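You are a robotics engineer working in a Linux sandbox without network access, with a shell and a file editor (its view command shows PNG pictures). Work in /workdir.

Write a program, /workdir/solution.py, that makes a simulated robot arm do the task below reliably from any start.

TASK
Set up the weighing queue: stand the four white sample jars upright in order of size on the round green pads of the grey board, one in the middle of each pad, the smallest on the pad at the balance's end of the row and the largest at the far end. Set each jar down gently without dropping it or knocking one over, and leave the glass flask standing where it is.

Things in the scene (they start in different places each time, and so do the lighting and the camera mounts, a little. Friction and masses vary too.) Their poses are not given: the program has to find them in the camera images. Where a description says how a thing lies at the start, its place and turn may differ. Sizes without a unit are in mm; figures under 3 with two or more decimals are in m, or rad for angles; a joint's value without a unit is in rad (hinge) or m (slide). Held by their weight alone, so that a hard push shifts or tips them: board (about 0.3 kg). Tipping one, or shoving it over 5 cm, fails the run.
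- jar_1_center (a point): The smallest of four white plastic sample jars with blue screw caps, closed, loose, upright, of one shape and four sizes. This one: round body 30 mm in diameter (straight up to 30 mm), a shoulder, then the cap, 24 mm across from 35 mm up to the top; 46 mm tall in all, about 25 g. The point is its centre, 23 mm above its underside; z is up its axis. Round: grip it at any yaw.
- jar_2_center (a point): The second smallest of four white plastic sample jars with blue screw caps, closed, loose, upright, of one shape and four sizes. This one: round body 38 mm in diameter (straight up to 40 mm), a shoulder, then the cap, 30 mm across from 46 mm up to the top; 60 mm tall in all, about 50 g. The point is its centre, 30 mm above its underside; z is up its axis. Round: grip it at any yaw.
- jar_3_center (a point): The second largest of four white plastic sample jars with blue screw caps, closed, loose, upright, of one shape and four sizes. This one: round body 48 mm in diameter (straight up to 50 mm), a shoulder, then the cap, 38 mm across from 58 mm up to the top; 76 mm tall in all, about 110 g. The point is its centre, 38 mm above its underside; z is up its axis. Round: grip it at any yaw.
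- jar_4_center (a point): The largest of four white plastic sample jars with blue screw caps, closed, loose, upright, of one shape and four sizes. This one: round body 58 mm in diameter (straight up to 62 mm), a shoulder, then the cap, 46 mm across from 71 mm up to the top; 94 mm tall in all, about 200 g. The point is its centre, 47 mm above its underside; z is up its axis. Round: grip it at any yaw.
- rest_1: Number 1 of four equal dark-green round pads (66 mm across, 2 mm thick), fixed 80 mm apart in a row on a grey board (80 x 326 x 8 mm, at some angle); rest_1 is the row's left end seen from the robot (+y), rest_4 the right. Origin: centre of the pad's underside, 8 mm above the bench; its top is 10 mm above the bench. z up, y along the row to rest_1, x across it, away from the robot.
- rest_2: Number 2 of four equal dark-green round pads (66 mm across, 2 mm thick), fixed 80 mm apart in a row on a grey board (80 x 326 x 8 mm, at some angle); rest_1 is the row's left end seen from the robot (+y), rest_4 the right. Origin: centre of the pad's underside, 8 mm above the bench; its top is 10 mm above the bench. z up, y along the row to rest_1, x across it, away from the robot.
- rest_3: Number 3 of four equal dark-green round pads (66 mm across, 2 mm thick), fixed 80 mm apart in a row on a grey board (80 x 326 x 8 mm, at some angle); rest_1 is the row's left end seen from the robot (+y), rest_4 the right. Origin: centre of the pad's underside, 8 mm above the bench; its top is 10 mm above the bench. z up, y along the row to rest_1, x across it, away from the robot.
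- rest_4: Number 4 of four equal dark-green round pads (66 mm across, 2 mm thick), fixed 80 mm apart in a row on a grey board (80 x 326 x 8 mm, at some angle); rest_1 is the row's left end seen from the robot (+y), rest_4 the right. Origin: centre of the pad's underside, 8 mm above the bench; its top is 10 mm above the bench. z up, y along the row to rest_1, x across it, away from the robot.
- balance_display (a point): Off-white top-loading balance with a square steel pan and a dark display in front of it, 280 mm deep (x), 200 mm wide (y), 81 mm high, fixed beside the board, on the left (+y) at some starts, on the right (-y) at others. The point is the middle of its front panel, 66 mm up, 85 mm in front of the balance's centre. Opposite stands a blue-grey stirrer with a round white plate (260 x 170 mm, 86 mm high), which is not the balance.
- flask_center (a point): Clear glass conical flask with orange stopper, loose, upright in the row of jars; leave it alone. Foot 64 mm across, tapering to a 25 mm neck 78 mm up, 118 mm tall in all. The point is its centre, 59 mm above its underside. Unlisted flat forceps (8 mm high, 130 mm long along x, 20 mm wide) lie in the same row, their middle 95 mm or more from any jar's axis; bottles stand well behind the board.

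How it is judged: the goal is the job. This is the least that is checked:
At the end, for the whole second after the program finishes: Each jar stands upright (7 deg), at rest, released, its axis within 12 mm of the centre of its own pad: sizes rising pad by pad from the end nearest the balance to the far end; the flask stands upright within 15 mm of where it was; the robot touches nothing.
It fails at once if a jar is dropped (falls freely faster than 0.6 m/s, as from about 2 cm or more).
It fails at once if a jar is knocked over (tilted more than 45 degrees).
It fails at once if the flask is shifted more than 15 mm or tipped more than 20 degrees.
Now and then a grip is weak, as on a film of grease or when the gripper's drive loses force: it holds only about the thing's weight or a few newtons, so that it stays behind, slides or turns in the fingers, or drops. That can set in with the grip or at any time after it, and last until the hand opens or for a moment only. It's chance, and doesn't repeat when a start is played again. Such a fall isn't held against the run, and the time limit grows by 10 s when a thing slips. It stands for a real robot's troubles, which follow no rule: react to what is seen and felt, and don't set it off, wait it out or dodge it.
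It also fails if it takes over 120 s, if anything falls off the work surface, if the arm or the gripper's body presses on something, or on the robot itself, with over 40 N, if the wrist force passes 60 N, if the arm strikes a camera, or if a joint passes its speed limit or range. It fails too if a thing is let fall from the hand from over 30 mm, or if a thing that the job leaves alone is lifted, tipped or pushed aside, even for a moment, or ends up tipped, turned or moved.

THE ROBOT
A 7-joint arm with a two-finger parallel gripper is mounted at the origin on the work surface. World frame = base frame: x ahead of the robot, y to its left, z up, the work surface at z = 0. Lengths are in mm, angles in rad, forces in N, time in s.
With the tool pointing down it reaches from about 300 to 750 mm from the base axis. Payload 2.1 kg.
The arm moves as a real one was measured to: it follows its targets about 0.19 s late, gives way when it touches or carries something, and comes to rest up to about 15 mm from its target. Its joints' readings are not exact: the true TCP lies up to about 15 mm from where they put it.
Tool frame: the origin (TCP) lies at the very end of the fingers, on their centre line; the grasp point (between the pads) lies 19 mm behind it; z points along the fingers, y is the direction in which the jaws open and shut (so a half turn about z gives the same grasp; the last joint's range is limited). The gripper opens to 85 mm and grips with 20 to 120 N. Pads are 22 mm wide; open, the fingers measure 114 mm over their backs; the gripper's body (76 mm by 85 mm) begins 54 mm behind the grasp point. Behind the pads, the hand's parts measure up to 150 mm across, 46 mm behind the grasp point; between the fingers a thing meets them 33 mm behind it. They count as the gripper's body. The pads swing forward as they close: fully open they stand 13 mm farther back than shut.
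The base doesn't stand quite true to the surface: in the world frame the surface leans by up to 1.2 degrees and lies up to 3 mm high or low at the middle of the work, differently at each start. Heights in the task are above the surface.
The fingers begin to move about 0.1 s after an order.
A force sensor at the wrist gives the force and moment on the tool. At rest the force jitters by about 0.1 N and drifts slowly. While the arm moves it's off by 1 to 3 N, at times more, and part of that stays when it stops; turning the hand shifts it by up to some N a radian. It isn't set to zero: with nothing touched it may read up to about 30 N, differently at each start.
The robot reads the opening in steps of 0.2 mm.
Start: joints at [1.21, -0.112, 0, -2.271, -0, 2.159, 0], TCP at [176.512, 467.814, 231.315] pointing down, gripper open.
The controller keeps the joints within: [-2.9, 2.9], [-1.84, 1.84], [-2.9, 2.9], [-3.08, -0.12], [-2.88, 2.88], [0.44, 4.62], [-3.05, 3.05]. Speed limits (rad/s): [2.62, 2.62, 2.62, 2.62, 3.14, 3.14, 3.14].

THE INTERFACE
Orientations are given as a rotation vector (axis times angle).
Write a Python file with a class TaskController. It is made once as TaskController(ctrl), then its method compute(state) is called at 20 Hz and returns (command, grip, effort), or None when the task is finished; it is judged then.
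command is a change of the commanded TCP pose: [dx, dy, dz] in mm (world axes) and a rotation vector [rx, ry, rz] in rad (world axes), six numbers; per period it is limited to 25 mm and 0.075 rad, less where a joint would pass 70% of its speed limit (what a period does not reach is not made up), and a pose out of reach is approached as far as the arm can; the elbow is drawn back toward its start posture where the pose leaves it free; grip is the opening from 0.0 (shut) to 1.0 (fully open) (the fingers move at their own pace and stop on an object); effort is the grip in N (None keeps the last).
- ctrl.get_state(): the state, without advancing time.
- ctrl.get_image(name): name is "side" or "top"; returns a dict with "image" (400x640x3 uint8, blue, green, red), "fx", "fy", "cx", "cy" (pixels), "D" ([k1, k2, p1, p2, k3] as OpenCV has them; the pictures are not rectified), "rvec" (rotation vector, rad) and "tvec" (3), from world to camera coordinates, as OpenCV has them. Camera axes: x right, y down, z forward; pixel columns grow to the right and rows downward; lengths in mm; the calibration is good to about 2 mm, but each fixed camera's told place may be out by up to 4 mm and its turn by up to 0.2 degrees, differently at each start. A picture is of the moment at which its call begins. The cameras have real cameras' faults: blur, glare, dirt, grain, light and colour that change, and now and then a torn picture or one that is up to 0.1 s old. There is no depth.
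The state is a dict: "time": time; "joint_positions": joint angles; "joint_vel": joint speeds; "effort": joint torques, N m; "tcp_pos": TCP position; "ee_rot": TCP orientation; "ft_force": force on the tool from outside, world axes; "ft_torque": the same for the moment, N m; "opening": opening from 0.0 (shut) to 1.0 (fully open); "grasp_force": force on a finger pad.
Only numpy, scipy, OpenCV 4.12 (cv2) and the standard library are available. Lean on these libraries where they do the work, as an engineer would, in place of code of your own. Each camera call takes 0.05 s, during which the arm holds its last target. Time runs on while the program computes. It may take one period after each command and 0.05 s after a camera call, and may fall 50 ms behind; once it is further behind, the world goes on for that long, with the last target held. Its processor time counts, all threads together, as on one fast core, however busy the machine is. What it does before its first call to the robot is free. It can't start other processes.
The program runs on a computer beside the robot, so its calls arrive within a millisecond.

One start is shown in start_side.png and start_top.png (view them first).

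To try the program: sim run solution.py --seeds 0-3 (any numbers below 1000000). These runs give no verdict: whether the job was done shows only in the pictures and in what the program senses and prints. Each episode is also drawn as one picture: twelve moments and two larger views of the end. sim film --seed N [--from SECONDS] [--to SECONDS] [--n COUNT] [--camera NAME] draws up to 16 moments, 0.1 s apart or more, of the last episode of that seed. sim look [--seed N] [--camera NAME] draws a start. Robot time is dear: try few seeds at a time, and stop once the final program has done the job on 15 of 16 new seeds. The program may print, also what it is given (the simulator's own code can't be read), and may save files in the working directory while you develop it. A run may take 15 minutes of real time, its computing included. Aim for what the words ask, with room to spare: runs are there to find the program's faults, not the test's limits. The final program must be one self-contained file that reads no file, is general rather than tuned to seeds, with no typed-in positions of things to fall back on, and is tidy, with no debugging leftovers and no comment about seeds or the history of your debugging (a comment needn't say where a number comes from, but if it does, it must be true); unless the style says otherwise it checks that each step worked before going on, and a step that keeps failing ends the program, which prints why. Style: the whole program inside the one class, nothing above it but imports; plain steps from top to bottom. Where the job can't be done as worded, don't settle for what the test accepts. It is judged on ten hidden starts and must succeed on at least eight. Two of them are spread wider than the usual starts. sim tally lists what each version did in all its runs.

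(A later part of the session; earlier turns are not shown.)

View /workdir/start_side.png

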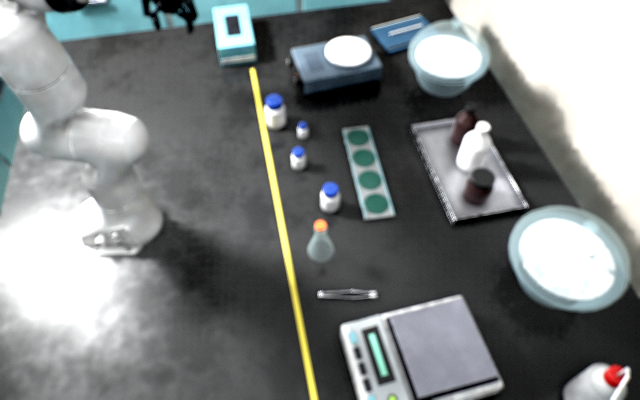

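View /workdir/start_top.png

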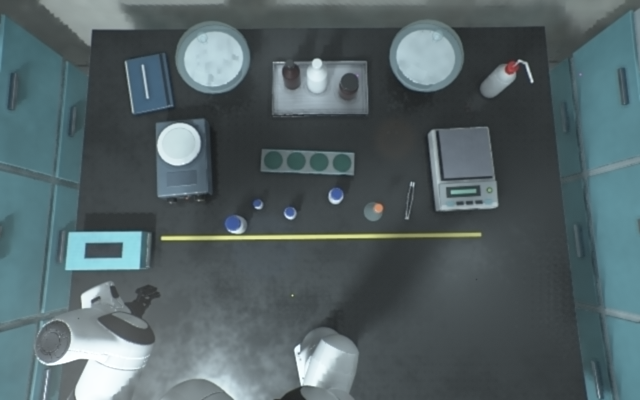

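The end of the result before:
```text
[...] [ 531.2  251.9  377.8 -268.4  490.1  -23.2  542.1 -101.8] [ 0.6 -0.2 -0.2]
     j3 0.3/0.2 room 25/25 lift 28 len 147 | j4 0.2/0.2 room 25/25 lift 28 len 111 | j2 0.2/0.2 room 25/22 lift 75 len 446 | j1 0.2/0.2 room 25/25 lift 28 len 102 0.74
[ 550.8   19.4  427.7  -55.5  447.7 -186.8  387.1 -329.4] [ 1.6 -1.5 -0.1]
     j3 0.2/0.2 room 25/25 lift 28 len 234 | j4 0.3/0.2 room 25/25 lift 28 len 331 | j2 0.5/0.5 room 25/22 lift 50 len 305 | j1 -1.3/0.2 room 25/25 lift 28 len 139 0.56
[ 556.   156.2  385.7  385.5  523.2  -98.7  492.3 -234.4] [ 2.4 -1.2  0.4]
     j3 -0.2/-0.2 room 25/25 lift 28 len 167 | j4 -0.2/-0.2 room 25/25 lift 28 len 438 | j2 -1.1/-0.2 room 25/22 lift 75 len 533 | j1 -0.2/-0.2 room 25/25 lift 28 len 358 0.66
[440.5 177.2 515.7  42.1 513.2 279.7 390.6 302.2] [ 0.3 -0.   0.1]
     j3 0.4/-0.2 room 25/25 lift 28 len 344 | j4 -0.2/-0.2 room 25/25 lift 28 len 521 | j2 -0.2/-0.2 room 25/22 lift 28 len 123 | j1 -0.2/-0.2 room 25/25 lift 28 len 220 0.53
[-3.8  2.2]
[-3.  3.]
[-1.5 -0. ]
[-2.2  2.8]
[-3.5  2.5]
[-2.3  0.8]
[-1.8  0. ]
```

```bash
cd /workdir; python3 mkdev.py; time sim run dev.py --seeds 0-3
```

```text
seed 0: ran (103.2 s, 0.6 s of it while the program computed)
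  peaks (forces smoothed over 0.04 s; joint_speed as a share of its limit): {'wrist_N': 7.84, 'joint_speed': 0.45}
  printed:
    id 218494318
    jars [ 510.1 -125.   444.8 -177.8  460.1  225.8  486.9  -14.9] flask [555.5  54.1] board [636.5 -31.  -16.9] plane [ 0.5 -0.5  0.5] bal y -465.0
    offset [ 8.4 -1.6  8.5] t=5.0
     jar 3 ang 0.3 0.3 w 45.9 dz -1.7 lift 28 pickerr [0.5 0.4] placeerr [-2.   2.5  0.7]
       t=22.5 miss - - [-1.6  4.1] - board [638.1 -31.1 -17.3]
     jar 4 ang -0.3 -0.3 w 55.5 dz -2.1 lift 75 pickerr [5.3 0.4] placeerr [-0.5  0.7  1.5]
       t=40.2 miss - - [-3.7  3.6] [-5.6  4.6] board [639.4 -31.1 -18.3]
    Jar 2: it slipped in the fingers.
      letgo t=49.7 w=37.0
       t=54.3 miss - - [-3.8  3.5] [-5.8  4.5] board [639.5 -30.9 -18.3]
     jar 2 ang -0.3 -0.3 w 36.0 dz -2.8 lift 28 pickerr [1.5 0.1] placeerr [ 1.8 -1.7 -0.3]
       t=70.3 miss - [6.  1.7] [-4.1  4. ] [-6.1  5. ] board [639.8 -31.4 -18.3]
     jar 1 ang -0.3 -0.3 w 27.9 dz -1.9 lift 28 pickerr [ 1.7 -0.3] placeerr [ 2.1  0.5 -1.5]
       t=86.3 miss [4.1 1.7] [7.5 2.2] [-2.6  4.5] [-4.5  5.4] board [638.3 -31.9 -18.2]
     jar 3 ang 0.1 0.1 w 45.9 dz 0.6 lift 28 pickerr [0.4 0.1] placeerr [1.  0.9 0.4]
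       t=101.3 miss [4.3 2. ] [7.5 2.5] [1.6 0.7] [-4.5  5.8] board [638.2 -32.3 -18.3]
    Done. Distances from the pads' centres, smallest jar first (mm): [4.8 7.9 1.8 7.4]
seed 1: stopped at 120.01 s: out of time (120.01 s, 0.68 s of it while the program computed)
  peaks (forces smoothed over 0.04 s; joint_speed as a share of its limit): {'wrist_N': 8.75, 'joint_speed': 0.54}
  printed:
    id 218494113
    jars [ 480.3  110.6  407.9 -362.6  505.3  172.5  498.8   -3.3] flask [398.2  60.5] board [633.4  58.6  15.1] plane [ 0.9 -0.8 -0.9] bal y 480.0
    offset [7.2 5.  5.3] t=5.0
     jar 3 ang 0.2 0.3 w 46.2 dz 0.7 lift 28 pickerr [1.3 0.6] placeerr [ 2.5  1.2 -1.4]
       t=20.3 miss - - [6.  6.5] - board [633.2  58.5  14.5]
     jar 3 ang 0.3 0.3 w 45.9 dz -0.8 lift 28 pickerr [5.1 0.5] placeerr [-1.8  0.8 -1.8]
       t=33.9 miss - - [-4.7  0.6] - board [634.1  58.5  15.1]
     jar 4 ang 0.3 0.3 w 55.5 dz -2.2 lift 28 pickerr [ 3.2 -0.4] placeerr [ 0.8  0.1 -1.9]
       t=49.4 miss - - [-6.7 -0.9] [-0.7  7. ] board [635.4  59.2  15.9]
     jar 2 ang 0.4 0.3 w 35.8 dz -6.5 lift 28 pickerr [ 1.8 -1.5] placeerr [ 1.4  0.1 -0.8]
       t=68.9 miss - [ 0.1 -0.1] [-7.9 -1.3] [-2.   6.1] board [636.1  59.6  16.2]
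     jar 1 ang -0.4 0.3 w 27.9 dz -0.6 lift 28 pickerr [1.6 0.4] placeerr [ 2.7 -1.5 -0.3]
       t=84.2 miss [0.9 3.8] [2.7 0.6] [-2.5 -0.1] [5.6 7.6] board [631.5  59.1  14.7]
     jar 4 ang 0.3 0.3 w 55.8 dz -1.7 lift 28 pickerr [1.6 0.1] placeerr [-0.9 -0.6 -2.2]
       t=98.2 miss [1.3 5.3] [2.4 1.1] [-5.4  0.3] [-5.7  0.9] board [633.6  58.5  16.1]
     jar 4 ang 0.3 0.3 w 55.8 dz -2.0 lift 28 pickerr [ 2.1 -0. ] placeerr [ 2.4  1.  -0.8]
       t=112.1 miss [1.  4.2] [3.4 1. ] [-1.3  0.6] [10.6  5.2] board [630.6  58.5  14.4]
seed 2: ran (72.8 s, 0.4 s of it while the program computed)
  peaks (forces smoothed over 0.04 s; joint_speed as a share of its limit): {'wrist_N': 6.88, 'joint_speed': 0.4}
  printed:
    id 218494332
    jars [ 477.2 -150.4  472.5 -259.2  588.  -245.6  519.9  345.6] flask [490.2 164.7] board [628.  -24.5 -14.1] plane [ 0.6 -0.2  0.5] bal y -460.0
    offset [ 2.5 -5.   5.4] t=5.2
     jar 3 ang -0.2 -0.2 w 46.2 dz -1.8 lift 28 pickerr [ 1.2 -0.5] placeerr [ 0.5 -1.5  0.3]
       t=22.0 miss - - [-3.3 -0.5] - board [629.3 -25.5 -14.2]
     jar 4 ang -0.2 -0.2 w 55.3 dz 0.9 lift 28 pickerr [4.1 2.8] placeerr [1.8 2.8 1.1]
       t=37.2 miss - - [-3.6 -1.2] [0.6 2. ] board [629.7 -25.4 -14.8]
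     jar 2 ang -0.2 -0.2 w 35.8 dz -3.5 lift 28 pickerr [ 0.8 -0.4] placeerr [ 1.6 -1.5 -1.4]
       t=54.8 miss - [ 1.5 -0.4] [-4.5 -0.7] [-0.7  2.5] board [630.5 -25.9 -14.9]
     jar 1 ang -0.2 -0.2 w 27.9 dz -3.2 lift 28 pickerr [ 2.7 -0.8] placeerr [ 2.1 -0.7 -2.5]
       t=70.9 miss [3.2 1.3] [ 2.6 -0.9] [-3.6 -0.9] [-0.   2.3] board [629.5 -25.6 -15.1]
    Done. Distances from the pads' centres, smallest jar first (mm): [3.5 2.7 3.7 2.3]
seed 3: ran (120.57 s, 0.52 s of it while the program computed)
  peaks (forces smoothed over 0.04 s; joint_speed as a share of its limit): {'wrist_N': 10.15, 'joint_speed': 0.51}
  printed:
    id 218494177
    jars [ 436.6 -220.6  495.2   15.7  392.7  358.8  479.4 -133.5] flask [ 354.9 -107.7] board [618.2 -40.7   2.9] plane [ 0.4  0.  -0.3] bal y -465.0
    offset [5.4 3.9 4.3] t=5.3
     jar 3 ang 0.1 0.1 w 46.2 dz -0.4 lift 28 pickerr [0.5 0.7] placeerr [2.4 3.8 1.4]
       t=23.6 miss - - [-0.4  8.5] - board [618.9 -40.3   3.1]
     jar 3 ang 0.1 0.1 w 46.2 dz 0.9 lift 28 pickerr [1.1 0.1] placeerr [0.2 1.2 1. ]
       t=37.9 miss - - [-2.  1.] - board [618.9 -40.8   3.1]
     jar 4 ang 0.1 0.1 w 55.5 dz -4.2 lift 75 pickerr [ 0.8 -0.1] placeerr [-0.1 -1.7  4. ]
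       t=57.0 miss - - [-2.   0.4] [-5.2  4.1] board [618.8 -40.6   2.7]
     jar 2 ang -0.0 0.1 w 35.8 dz -2.2 lift 28 pickerr [1.5 0.1] placeerr [ 2.6  0.1 -0.6]
       t=73.4 miss - [5.8 2.7] [-2.7  0.2] [-6.5  3.7] board [619.5 -40.2   2.4]
     jar 1 ang 0.1 0.1 w 27.9 dz -5.9 lift 28 pickerr [ 1.6 -0.7] placeerr [ 1.7 -1.4 -1.5]
       t=90.7 miss [5.5 1.8] [7.6 3. ] [-1.6  0.5] [-6.3  4.1] board [618.1 -40.5   1.9]
     jar 2 ang 0.1 0.1 w 35.8 dz 0.3 lift 28 pickerr [ 0.6 -0.1] placeerr [-1.7  1.7 -0.1]
       t=105.2 miss [4.5 1.3] [-8.3  0. ] [-2.1 -0.1] [-6.4  3.5] board [618.6 -39.9   2.1]
     jar 2 ang 0.1 0.1 w 35.8 dz 0.1 lift 28 pickerr [ 3.1 -0.3] placeerr [ 1.5 -0.8 -0.4]
       t=118.7 miss [4.8 1.6] [3.2 1. ] [-1.8  0.2] [-6.1  3.8] board [618.3 -40.3   2.1]
    Done. Distances from the pads' centres, smallest jar first (mm): [5.1 3.4 1.8 7.2]
seed 0 drawn, picture: /workdir/pics/film_25_0.png
seed 1 drawn, picture: /workdir/pics/film_25_1.png
seed 2 drawn, picture: /workdir/pics/film_25_2.png
seed 3 drawn, picture: /workdir/pics/film_25_3.png
4 run

real	7m0.090s
user	0m0.086s
sys	0m0.035s
```

View /workdir/pics/film_25_1.png

```bash
cd /workdir; cat > pl.py <<'E'
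import pickle,sys,numpy as np
from scipy.spatial.transform import Rotation as Rot
np.set_printoptions(precision=1,suppress=True,linewidth=200)
log,ph=pickle.load(open('data/run_%s.pkl'%sys.argv[1],'rb'));a,b=map(float,sys.argv[2:4]);n=int(sys.argv[4]) if len(sys.argv)>4 else 2
f0=None
for st,g,grip,tag in log[::n]:
    if a<st['time']<b:
        if f0 is None:f0=st['ft_force']
        R=Rot.from_rotvec(st['ee_rot']).as_matrix()
        print('%.2f'%st['time'],tag,g[:3],st['tcp_pos']-g[:3],np.degrees(R[:2,2]),'F',st['ft_force']-f0,'w %.1f/%.0f %.1f'%(st['opening']*85,grip*85,st['grasp_force']))
E
python3 pl.py 218494113 96 111; echo; python3 pl.py 218494318 46.5 52 1
```

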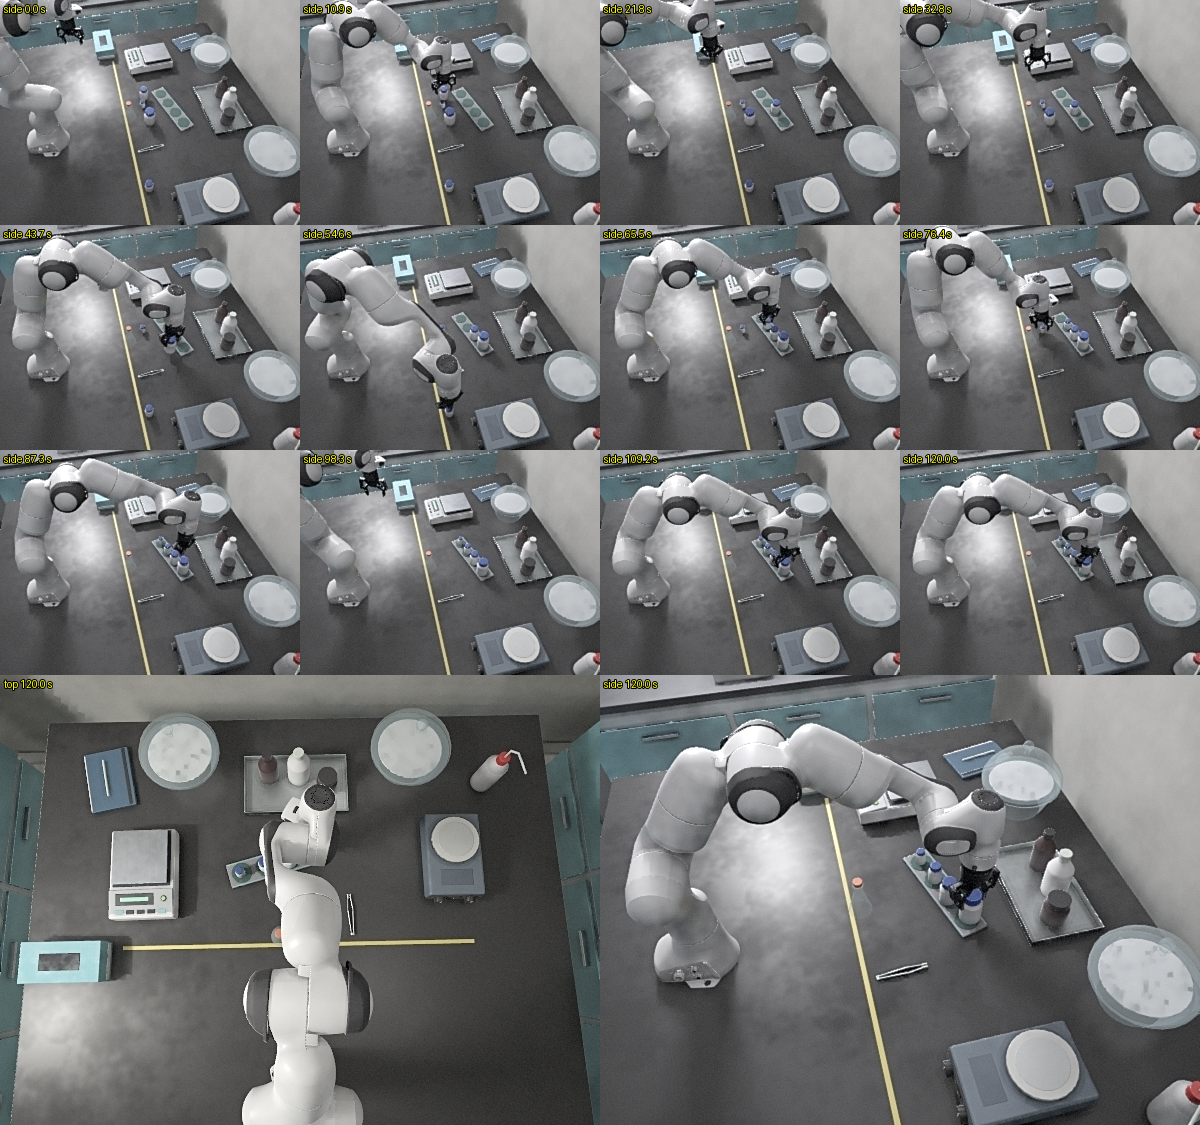

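```text

46.52 pick1 [ 456.3 -185.    36.6] [-1.7  0.1  4.8] [-0.4  0.1] F [0. 0. 0.] w 64.9/65 0.0
46.58 pick1 [ 456.3 -185.    35.9] [-1.7  0.1  2.9] [-0.4  0. ] F [-0.1 -0.1  0.6] w 64.9/65 0.0
46.62 pick1 [ 456.3 -185.    35.2] [-1.6  0.2  1.6] [-0.4  0. ] F [ 0.1 -0.6  0.2] w 64.9/65 0.0
46.67 pick1 [ 456.3 -185.    34.5] [-1.5  0.2  0.9] [-0.4 -0. ] F [-0.4  0.1  0.2] w 64.9/65 0.0
46.73 pick1 [ 456.3 -185.    33.8] [-1.2  0.2  0.8] [-0.3 -0. ] F [-0.5  0.   0.3] w 64.9/65 0.0
46.77 pick1 [ 456.3 -185.    33.1] [-0.8  0.1  1.1] [-0.2 -0. ] F [-0.4 -0.1  0.5] w 64.9/65 0.0
46.83 pick1 [ 456.3 -185.    32.4] [-0.5  0.1  1.8] [-0.1 -0. ] F [-0.2 -0.4  0.6] w 64.9/65 0.0
46.88 pick1 [ 456.3 -185.    31.7] [-0.1 -0.   2.6] [-0. -0.] F [-0.2 -0.1  0.7] w 64.9/65 0.0
46.92 pick1 [ 456.3 -185.    31. ] [ 0.2 -0.1  3.4] [ 0. -0.] F [-0.2 -0.1  0.8] w 64.9/65 0.0
46.98 pick1 [ 456.3 -185.    30.3] [ 0.5 -0.2  4.1] [ 0.1 -0. ] F [-0.2 -0.   0.7] w 64.9/65 0.0
47.02 pick1 [ 456.3 -185.    29.6] [ 0.7 -0.3  4.8] [ 0.1 -0. ] F [-0.1 -0.3  0.7] w 64.9/65 0.0
47.08 pick1 [ 456.3 -185.    28.9] [ 0.9 -0.3  5.3] [ 0.2 -0. ] F [-0.3 -0.3  1. ] w 64.9/65 0.0
47.12 pick1 [ 456.3 -185.    28.2] [ 1.  -0.3  5.7] [ 0.2 -0. ] F [-0.4 -0.1  0.9] w 64.9/65 0.0
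47.17 pick1 [ 456.3 -185.    27.5] [ 1.1 -0.3  5.8] [0.2 0. ] F [-0.1 -0.3  0.9] w 64.9/65 0.0
47.23 pick1 [ 456.3 -185.    26.8] [ 1.1 -0.2  5.7] [0.2 0. ] F [-0.  -0.3  0.6] w 64.9/65 0.0
47.27 pick1 [ 457.4 -185.2   31.6] [0. 0. 0.] [0.2 0. ] F [-0.3 -0.   0.8] w 64.9/65 0.0
47.33 pick1 [ 457.2 -185.1   31.5] [ 0.1  0.1 -0.9] [0.2 0. ] F [-0.1 -0.1  0.7] w 64.9/65 0.0
47.38 pick1 [ 457.  -185.1   31.3] [ 0.2  0.2 -1.7] [0.2 0. ] F [-0.1 -0.2  0.7] w 64.9/65 0.0
47.42 pick1 [ 456.8 -185.1   31.2] [ 0.1  0.4 -2.2] [0.2 0.1] F [-0.2 -0.4  0.5] w 64.9/65 0.0
47.48 pick1 [ 456.7 -185.1   31.1] [ 0.3  0.5 -2.2] [0.2 0.1] F [-0.2 -0.3  0.8] w 64.9/65 0.0
47.52 pick1 [ 456.5 -185.1   30.9] [ 0.5  0.6 -2. ] [0.2 0.1] F [-0.2 -0.2  0.3] w 64.9/65 0.0
47.58 pick1 [ 456.3 -185.    30.8] [ 0.7  0.7 -1.9] [0.2 0.1] F [-0.1 -0.3  0.9] w 64.9/65 0.0
47.62 pick1 [ 456.3 -185.    30.8] [ 0.8  0.8 -1.9] [0.2 0.1] F [-0.1 -0.3  0.6] w 64.9/65 0.0
47.67 pick1 [ 456.3 -185.    30.8] [ 0.8  0.8 -2. ] [0.2 0.2] F [-0.1 -0.3  0.6] w 64.9/65 0.0
47.73 pick1 [ 456.3 -185.    30.8] [ 0.7  0.8 -2. ] [0.2 0.2] F [-0.1 -0.3  0.7] w 64.9/65 0.0
47.77 pick1 [ 456.3 -185.    30.8] [ 0.7  0.7 -2. ] [0.2 0.2] F [-0.2 -0.4  0.9] w 64.9/65 0.0
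47.83 pick1 [ 456.3 -185.    30.8] [ 0.6  0.6 -2. ] [0.2 0.1] F [-0.  -0.3  0.7] w 64.9/65 0.0
47.88 pick1 [ 456.3 -185.    30.8] [ 0.5  0.4 -2. ] [0.2 0.1] F [ 0.1 -0.1  0.7] w 64.9/65 0.0
47.92 pick1 [ 456.3 -185.    30.8] [ 0.5  0.2 -2. ] [0.2 0.1] F [ 0.2 -0.3  0.7] w 64.9/65 0.0
47.98 pick1 [ 456.3 -185.    30.8] [ 0.4  0.1 -2. ] [0.1 0.1] F [-0.  -0.2  0.6] w 64.9/65 0.0
48.02 pick1 [ 456.3 -185.    30.8] [ 0.4  0.  -2. ] [0.1 0. ] F [ 0.1 -0.1  0.8] w 64.9/65 0.0
48.08 pick1 [ 456.3 -185.    30.8] [ 0.3 -0.  -2.1] [0.1 0. ] F [-0.  -0.3  0.7] w 64.9/65 0.0
48.12 pick1 [ 456.3 -185.    30.8] [ 0.3 -0.  -2.1] [0.1 0. ] F [-0.1 -0.3  0.7] w 64.9/65 0.0
48.17 pick1 [ 456.3 -185.    30.8] [ 0.3 -0.  -2.1] [ 0.1 -0. ] F [ 0.  -0.3  0.6] w 64.9/65 0.0
48.23 pick1 [ 456.3 -185.    30.8] [ 0.3  0.  -2.1] [ 0.1 -0. ] F [-0.1 -0.4  0.6] w 64.9/65 0.0
48.27 pick1 [ 456.3 -185.    30.8] [ 0.3  0.  -2.1] [ 0.1 -0. ] F [-0.2 -0.4  0.7] w 64.9/65 0.0
48.33 pick1 [ 456.3 -185.    30.8] [ 0.3  0.  -2.1] [ 0.1 -0. ] F [-0.2 -0.3  0.7] w 64.9/65 0.0
48.38 pick1 [ 456.3 -185.    30.8] [ 0.3  0.  -2.1] [ 0.1 -0. ] F [-0.1 -0.3  0.9] w 64.9/65 0.0
48.42 pick1 [ 456.3 -185.    30.8] [ 0.3  0.  -2.1] [ 0.1 -0. ] F [-0.2 -0.2  0.7] w 64.9/65 0.0
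48.48 pick1 [ 456.3 -185.    30.8] [ 0.3 -0.  -2.2] [ 0.1 -0. ] F [-0.1 -0.3  0.6] w 64.9/65 0.0
48.52 pick1 [ 456.3 -185.    30.8] [ 0.2 -0.  -2.2] [ 0.1 -0. ] F [-0.1 -0.3  0.7] w 64.9/65 0.0
48.58 pick1 [ 456.3 -185.    30.8] [ 0.2 -0.1 -2.2] [ 0.1 -0. ] F [-0.1 -0.4  0.8] w 64.9/65 0.0
48.62 pick1 [ 456.3 -185.    30.8] [ 0.2 -0.1 -2.2] [ 0.1 -0. ] F [-0.1 -0.4  0.7] w 64.9/65 0.0
48.67 pick1 [ 456.3 -185.    30.8] [ 0.2 -0.1 -2.2] [ 0.1 -0. ] F [ 0.  -0.4  0.7] w 64.9/65 0.0
48.73 pick1 [ 456.3 -185.    30.8] [ 0.2 -0.1 -2.2] [ 0.1 -0. ] F [ 0.1 -0.3  0.8] w 64.9/65 0.0
48.77 pick1 [ 456.3 -185.    30.8] [ 0.3 -0.1 -2.1] [ 0.1 -0. ] F [-0.  -0.3  0.5] w 64.9/65 0.0
48.83 pick1 [ 456.3 -185.    30.8] [ 0.4 -0.2 -1.9] [ 0.1 -0. ] F [-0.1 -0.3  0.7] w 64.9/0 0.0
48.88 pick1 [ 456.3 -185.    30.8] [ 0.5 -0.2 -1.7] [ 0.1 -0.1] F [-0.2 -0.2  0.7] w 64.9/0 0.0
48.92 pick1 [ 456.3 -185.    30.8] [ 0.6 -0.2 -1.5] [ 0.1 -0.1] F [-0.  -0.4  0.7] w 64.9/0 0.0
48.98 pick1 [ 456.3 -185.    30.8] [ 0.8 -0.3 -1.2] [ 0.2 -0.1] F [ 0.  -0.4  0.7] w 59.2/0 0.0
49.02 pick1 [ 456.3 -185.    30.8] [ 0.9 -0.3 -1. ] [ 0.2 -0.1] F [ 0.2 -0.2  0.7] w 51.8/0 0.0
49.08 pick1 [ 456.3 -185.    30.8] [ 1.  -0.3 -0.9] [ 0.2 -0.1] F [-0.4 -0.3  0.7] w 44.4/0 0.0
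49.12 pick1 [ 456.3 -185.    30.8] [ 1.1 -0.3 -0.8] [ 0.2 -0.1] F [-1.8  0.5 11.5] w 37.0/0 14.6
49.17 pick1 [ 456.3 -185.    30.8] [ 1.7 -0.6  0.3] [ 0.3 -0.1] F [-0.3 -0.1  0.6] w 35.8/0 39.9
49.23 pick1 [ 456.3 -185.    30.8] [ 1.9 -0.7  0.8] [ 0.4 -0.1] F [-0.2 -0.1  0.5] w 35.8/0 39.9
49.27 pick1 [ 456.3 -185.    30.8] [ 1.9 -0.7  0.8] [ 0.4 -0.1] F [-0.5 -0.1 -0.1] w 35.8/0 39.9
49.33 place1 [ 456.3 -185.    31.4] [ 1.9 -0.6  0.2] [ 0.4 -0.1] F [-0.1 -0.1  0.4] w 35.8/0 40.0
49.38 place1 [ 456.3 -185.    32.6] [ 1.9 -0.6 -1. ] [ 0.4 -0.1] F [-0.1 -0.2  0.3] w 35.8/0 40.0
49.42 place1 [ 456.3 -185.    34.3] [ 1.9 -0.6 -2.7] [ 0.4 -0.1] F [-0.3 -0.2  0. ] w 35.8/0 40.0
49.48 place1 [ 456.3 -185.    36.6] [ 1.8 -0.6 -5. ] [ 0.4 -0.1] F [-0.1 -0.3  0. ] w 35.8/0 40.0
49.52 place1 [ 456.3 -185.    39.6] [ 1.4 -0.5 -7.7] [ 0.3 -0.1] F [-0.2 -0.3  0.1] w 35.8/0 40.0
49.58 place1 [ 456.3 -185.    43.1] [  0.9  -0.4 -10.7] [ 0.1 -0.1] F [-0.3 -0.2 -0.1] w 35.8/0 39.9
49.62 place1 [ 456.3 -185.    46.6] [  0.5  -0.5 -13.1] [ 0.  -0.1] F [-0.3 -0.2 -0.3] w 36.8/0 19.1
49.67 place1 [ 456.6 -185.5   35.1] [0. 0. 0.] [-0.1 -0.2] F [-0.1 -0.4 -0.2] w 37.0/0 15.4
49.73 letgo [ 456.6 -185.5   35.1] [-0.  -0.   2.3] [-0.1 -0.2] F [-0.2 -0.5  0.1] w 37.0/0 14.6
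49.77 letgo [ 456.6 -185.5   35.1] [ 0.2 -0.   5. ] [-0.1 -0.2] F [-0.1 -0.2  0.2] w 37.0/0 14.5
49.83 letgo [ 456.6 -185.5   35.1] [ 0.9 -0.2  7.1] [-0.  -0.3] F [-0.1 -0.2  1.1] w 37.0/0 14.5
49.88 letgo [ 456.6 -185.5   35.1] [ 1.4 -0.4  8. ] [ 0.1 -0.3] F [-0.1 -0.3  0.7] w 37.0/0 14.5
49.92 letgo [ 456.6 -185.5   35.1] [ 1.3 -0.5  7.9] [ 0.1 -0.3] F [-0.2 -0.1 -0.1] w 37.0/0 14.5
49.98 letgo [ 456.6 -185.5   35.1] [ 1.3 -0.5  7.9] [ 0.1 -0.3] F [ 0.  -0.6  0.2] w 37.0/0 14.5
50.02 letgo [ 456.6 -185.5   34.4] [ 1.2 -0.6  8.6] [ 0.1 -0.3] F [-0.1 -0.2  0.2] w 37.0/0 14.5
50.08 letgo [ 456.6 -185.5   33.7] [ 1.2 -0.7  9.3] [ 0.1 -0.3] F [-0.  -0.4 -0.2] w 37.0/0 14.5
50.12 letgo [ 456.6 -185.5   33. ] [ 1.2 -0.7 10. ] [ 0.1 -0.3] F [-0.1 -0.4  0.2] w 37.0/0 14.5
50.17 letgo [ 456.6 -185.5   32.3] [ 1.1 -0.7 10.5] [ 0.1 -0.3] F [-0.1 -0.3  0.2] w 37.0/0 14.5
50.23 letgo [ 456.6 -185.5   31.6] [ 0.7 -0.5 10.5] [-0.  -0.2] F [-0.2 -0.2  0.4] w 37.0/0 14.5
50.27 letgo [ 456.6 -185.5   30.9] [ 0.1 -0.3 10.1] [-0.1 -0.2] F [ 0.2 -0.2  0.2] w 37.0/0 14.5
50.33 letgo [ 456.6 -185.5   30.2] [-0.8  0.1  9.3] [-0.3 -0.1] F [-0.1 -0.2  0.2] w 37.0/0 14.5
50.38 letgo [ 456.6 -185.5   29.5] [-1.7  0.5  8.2] [-0.5 -0. ] F [ 0.3 -0.3  0.1] w 37.0/0 14.5
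50.42 letgo [ 456.6 -185.5   28.8] [-2.5  0.8  7.2] [-0.6  0. ] F [-0.4 -0.2 -0. ] w 37.0/0 14.5
50.48 letgo [ 456.6 -185.5   28.1] [-2.9  1.   6.2] [-0.7  0.1] F [-0.4 -0.2 -0.2] w 37.0/0 14.5
50.52 letgo [ 456.6 -185.5   27.4] [-2.9  1.1  5.4] [-0.7  0.1] F [-0.5 -0.3 -0.3] w 37.0/0 14.4
50.58 letgo [ 456.6 -185.5   26.7] [-2.7  1.   4.8] [-0.6  0.1] F [-0.1 -0.3  0.1] w 37.0/0 14.5
50.62 letgo [ 456.6 -185.5   26. ] [-2.3  1.   4.3] [-0.5  0. ] F [-0.8  0.1  1.9] w 37.0/0 14.5
50.67 letgo [ 456.6 -185.5   25.3] [-1.7  0.8  4.3] [-0.4 -0. ] F [-0.6  0.3  1.8] w 37.0/0 14.4
50.73 letgo [ 456.6 -185.5   24.6] [-1.2  0.5  4.7] [-0.3 -0. ] F [-0.6 -0.1  1.9] w 37.0/0 14.4
50.77 letgo [ 456.6 -185.5   23.9] [-0.7  0.2  5.2] [-0.2 -0.1] F [-0.2 -0.3  1.1] w 37.0/0 13.5
50.83 letgo [ 456.6 -185.5   23.2] [-0.3 -0.1  5.7] [-0.1 -0.1] F [-0.4 -0.1  1.7] w 37.0/0 8.1
50.88 letgo [ 456.6 -185.5   22.5] [-0.  -0.4  6. ] [ 0.  -0.1] F [-0.7  0.1  1.6] w 37.0/0 8.2
50.92 letgo [ 456.6 -185.5   21.8] [ 0.1 -0.5  6.2] [ 0.1 -0.1] F [-0.6 -0.3  1.6] w 37.0/0 9.7
50.98 letgo [ 456.9 -186.1   27.4] [0. 0. 0.] [ 0.1 -0.1] F [-0.6 -0.   1.9] w 36.8/0 13.6
51.02 letgo [ 456.9 -186.1   27.4] [ 0.1 -0.  -0.6] [ 0.1 -0.1] F [-0.5 -0.2  2. ] w 36.8/65 14.3
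51.08 letgo [ 456.9 -186.1   27.4] [ 0.2 -0.  -1.3] [ 0.1 -0.1] F [-0.3 -0.2  1.9] w 36.8/65 14.7
51.12 letgo [ 456.9 -186.1   27.4] [ 0.2 -0.  -1.4] [ 0.1 -0.1] F [-0.4 -0.3  0.5] w 36.8/65 14.7
51.17 letgo [ 456.9 -186.1   27.4] [ 0.4 -0.1 -1.3] [ 0.2 -0.1] F [-0.3 -0.2  0.6] w 42.7/65 0.0
51.23 letgo [ 456.9 -186.1   27.4] [ 0.6 -0.2 -1.2] [ 0.2 -0.1] F [-0.1 -0.2  0.8] w 50.1/65 0.0
51.27 letgo [ 456.9 -186.1   27.4] [ 0.8 -0.4 -1. ] [ 0.2 -0.1] F [-0.2 -0.3  0.9] w 57.3/65 0.0
51.33 letgo [ 456.9 -186.1   29.1] [ 1.  -0.4 -2.6] [ 0.2 -0.1] F [-0.2 -0.2  0.9] w 64.2/65 0.0
51.38 letgo [ 456.9 -186.1   32.4] [ 1.1 -0.5 -5.9] [ 0.2 -0.1] F [ 0.1 -0.2  0.7] w 64.9/65 0.0
51.42 letgo [ 456.9 -186.1   37.4] [  1.1  -0.5 -10.8] [ 0.3 -0.1] F [-0.3 -0.1  0.5] w 64.9/65 0.0
51.48 letgo [ 456.9 -186.1   44.1] [  1.4  -0.6 -17.4] [ 0.3 -0.1] F [-0.1 -0.1  0.5] w 64.9/65 0.0
51.52 letgo [ 456.9 -186.1   52.4] [  1.8  -0.7 -25.4] [ 0.3 -0.1] F [ 0.  -0.2  0.6] w 64.9/65 0.0
51.58 letgo [ 456.9 -186.1   62.4] [  2.1  -0.9 -34.8] [ 0.4 -0.2] F [ 0.2 -0.1  0.1] w 64.9/65 0.0
51.62 letgo [ 456.9 -186.1   74.1] [  2.1  -0.8 -44.9] [ 0.3 -0.1] F [-0.1 -0.2 -0.2] w 64.9/65 0.0
51.67 letgo [ 456.9 -186.1   87.4] [  2.1  -0.7 -55.1] [ 0.2 -0.1] F [-0.5 -0.2 -0.7] w 64.9/65 0.0
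51.73 letgo [ 456.9 -186.1  102.4] [  2.3  -0.6 -64.9] [0.1 0. ] F [-0.7 -0.4 -0.6] w 64.9/65 0.0
51.77 letgo [ 456.9 -186.1  117.2] [  2.9  -0.6 -72.1] [0.  0.1] F [-0.4 -0.4 -1.3] w 64.9/65 0.0
51.83 letgo [ 456.9 -186.1  130.2] [  4.   -0.8 -75.1] [-0.1  0.1] F [ 0.1 -0.6 -0.8] w 64.9/65 0.0
51.88 letgo [ 456.9 -186.1  141.6] [  5.2  -1.  -74. ] [-0.1  0.2] F [-0.6 -0.4 -0.5] w 64.9/65 0.0
51.92 letgo [ 456.9 -186.1  151.3] [  6.6  -1.2 -69.2] [-0.   0.2] F [-0.8  0.2 -0.9] w 64.9/65 0.0
51.98 letgo [ 456.9 -186.1  159.4] [  8.   -1.4 -61.2] [0.1 0.2] F [-0.4 -0.5  0.2] w 64.9/65 0.0
Traceback (most recent call last):
  File "/workdir/pl.py", line 4, in <module>
    log,ph=pickle.load(open('data/run_%s.pkl'%sys.argv[1],'rb'));a,b=map(float,sys.argv[2:4]);n=int(sys.argv[4]) if len(sys.argv)>4 else 2
                       ~~~~^^^^^^^^^^^^^^^^^^^^^^^^^^^^^^^^^^^^
FileNotFoundError: [Errno 2] No such file or directory: 'data/run_218494113.pkl'
```

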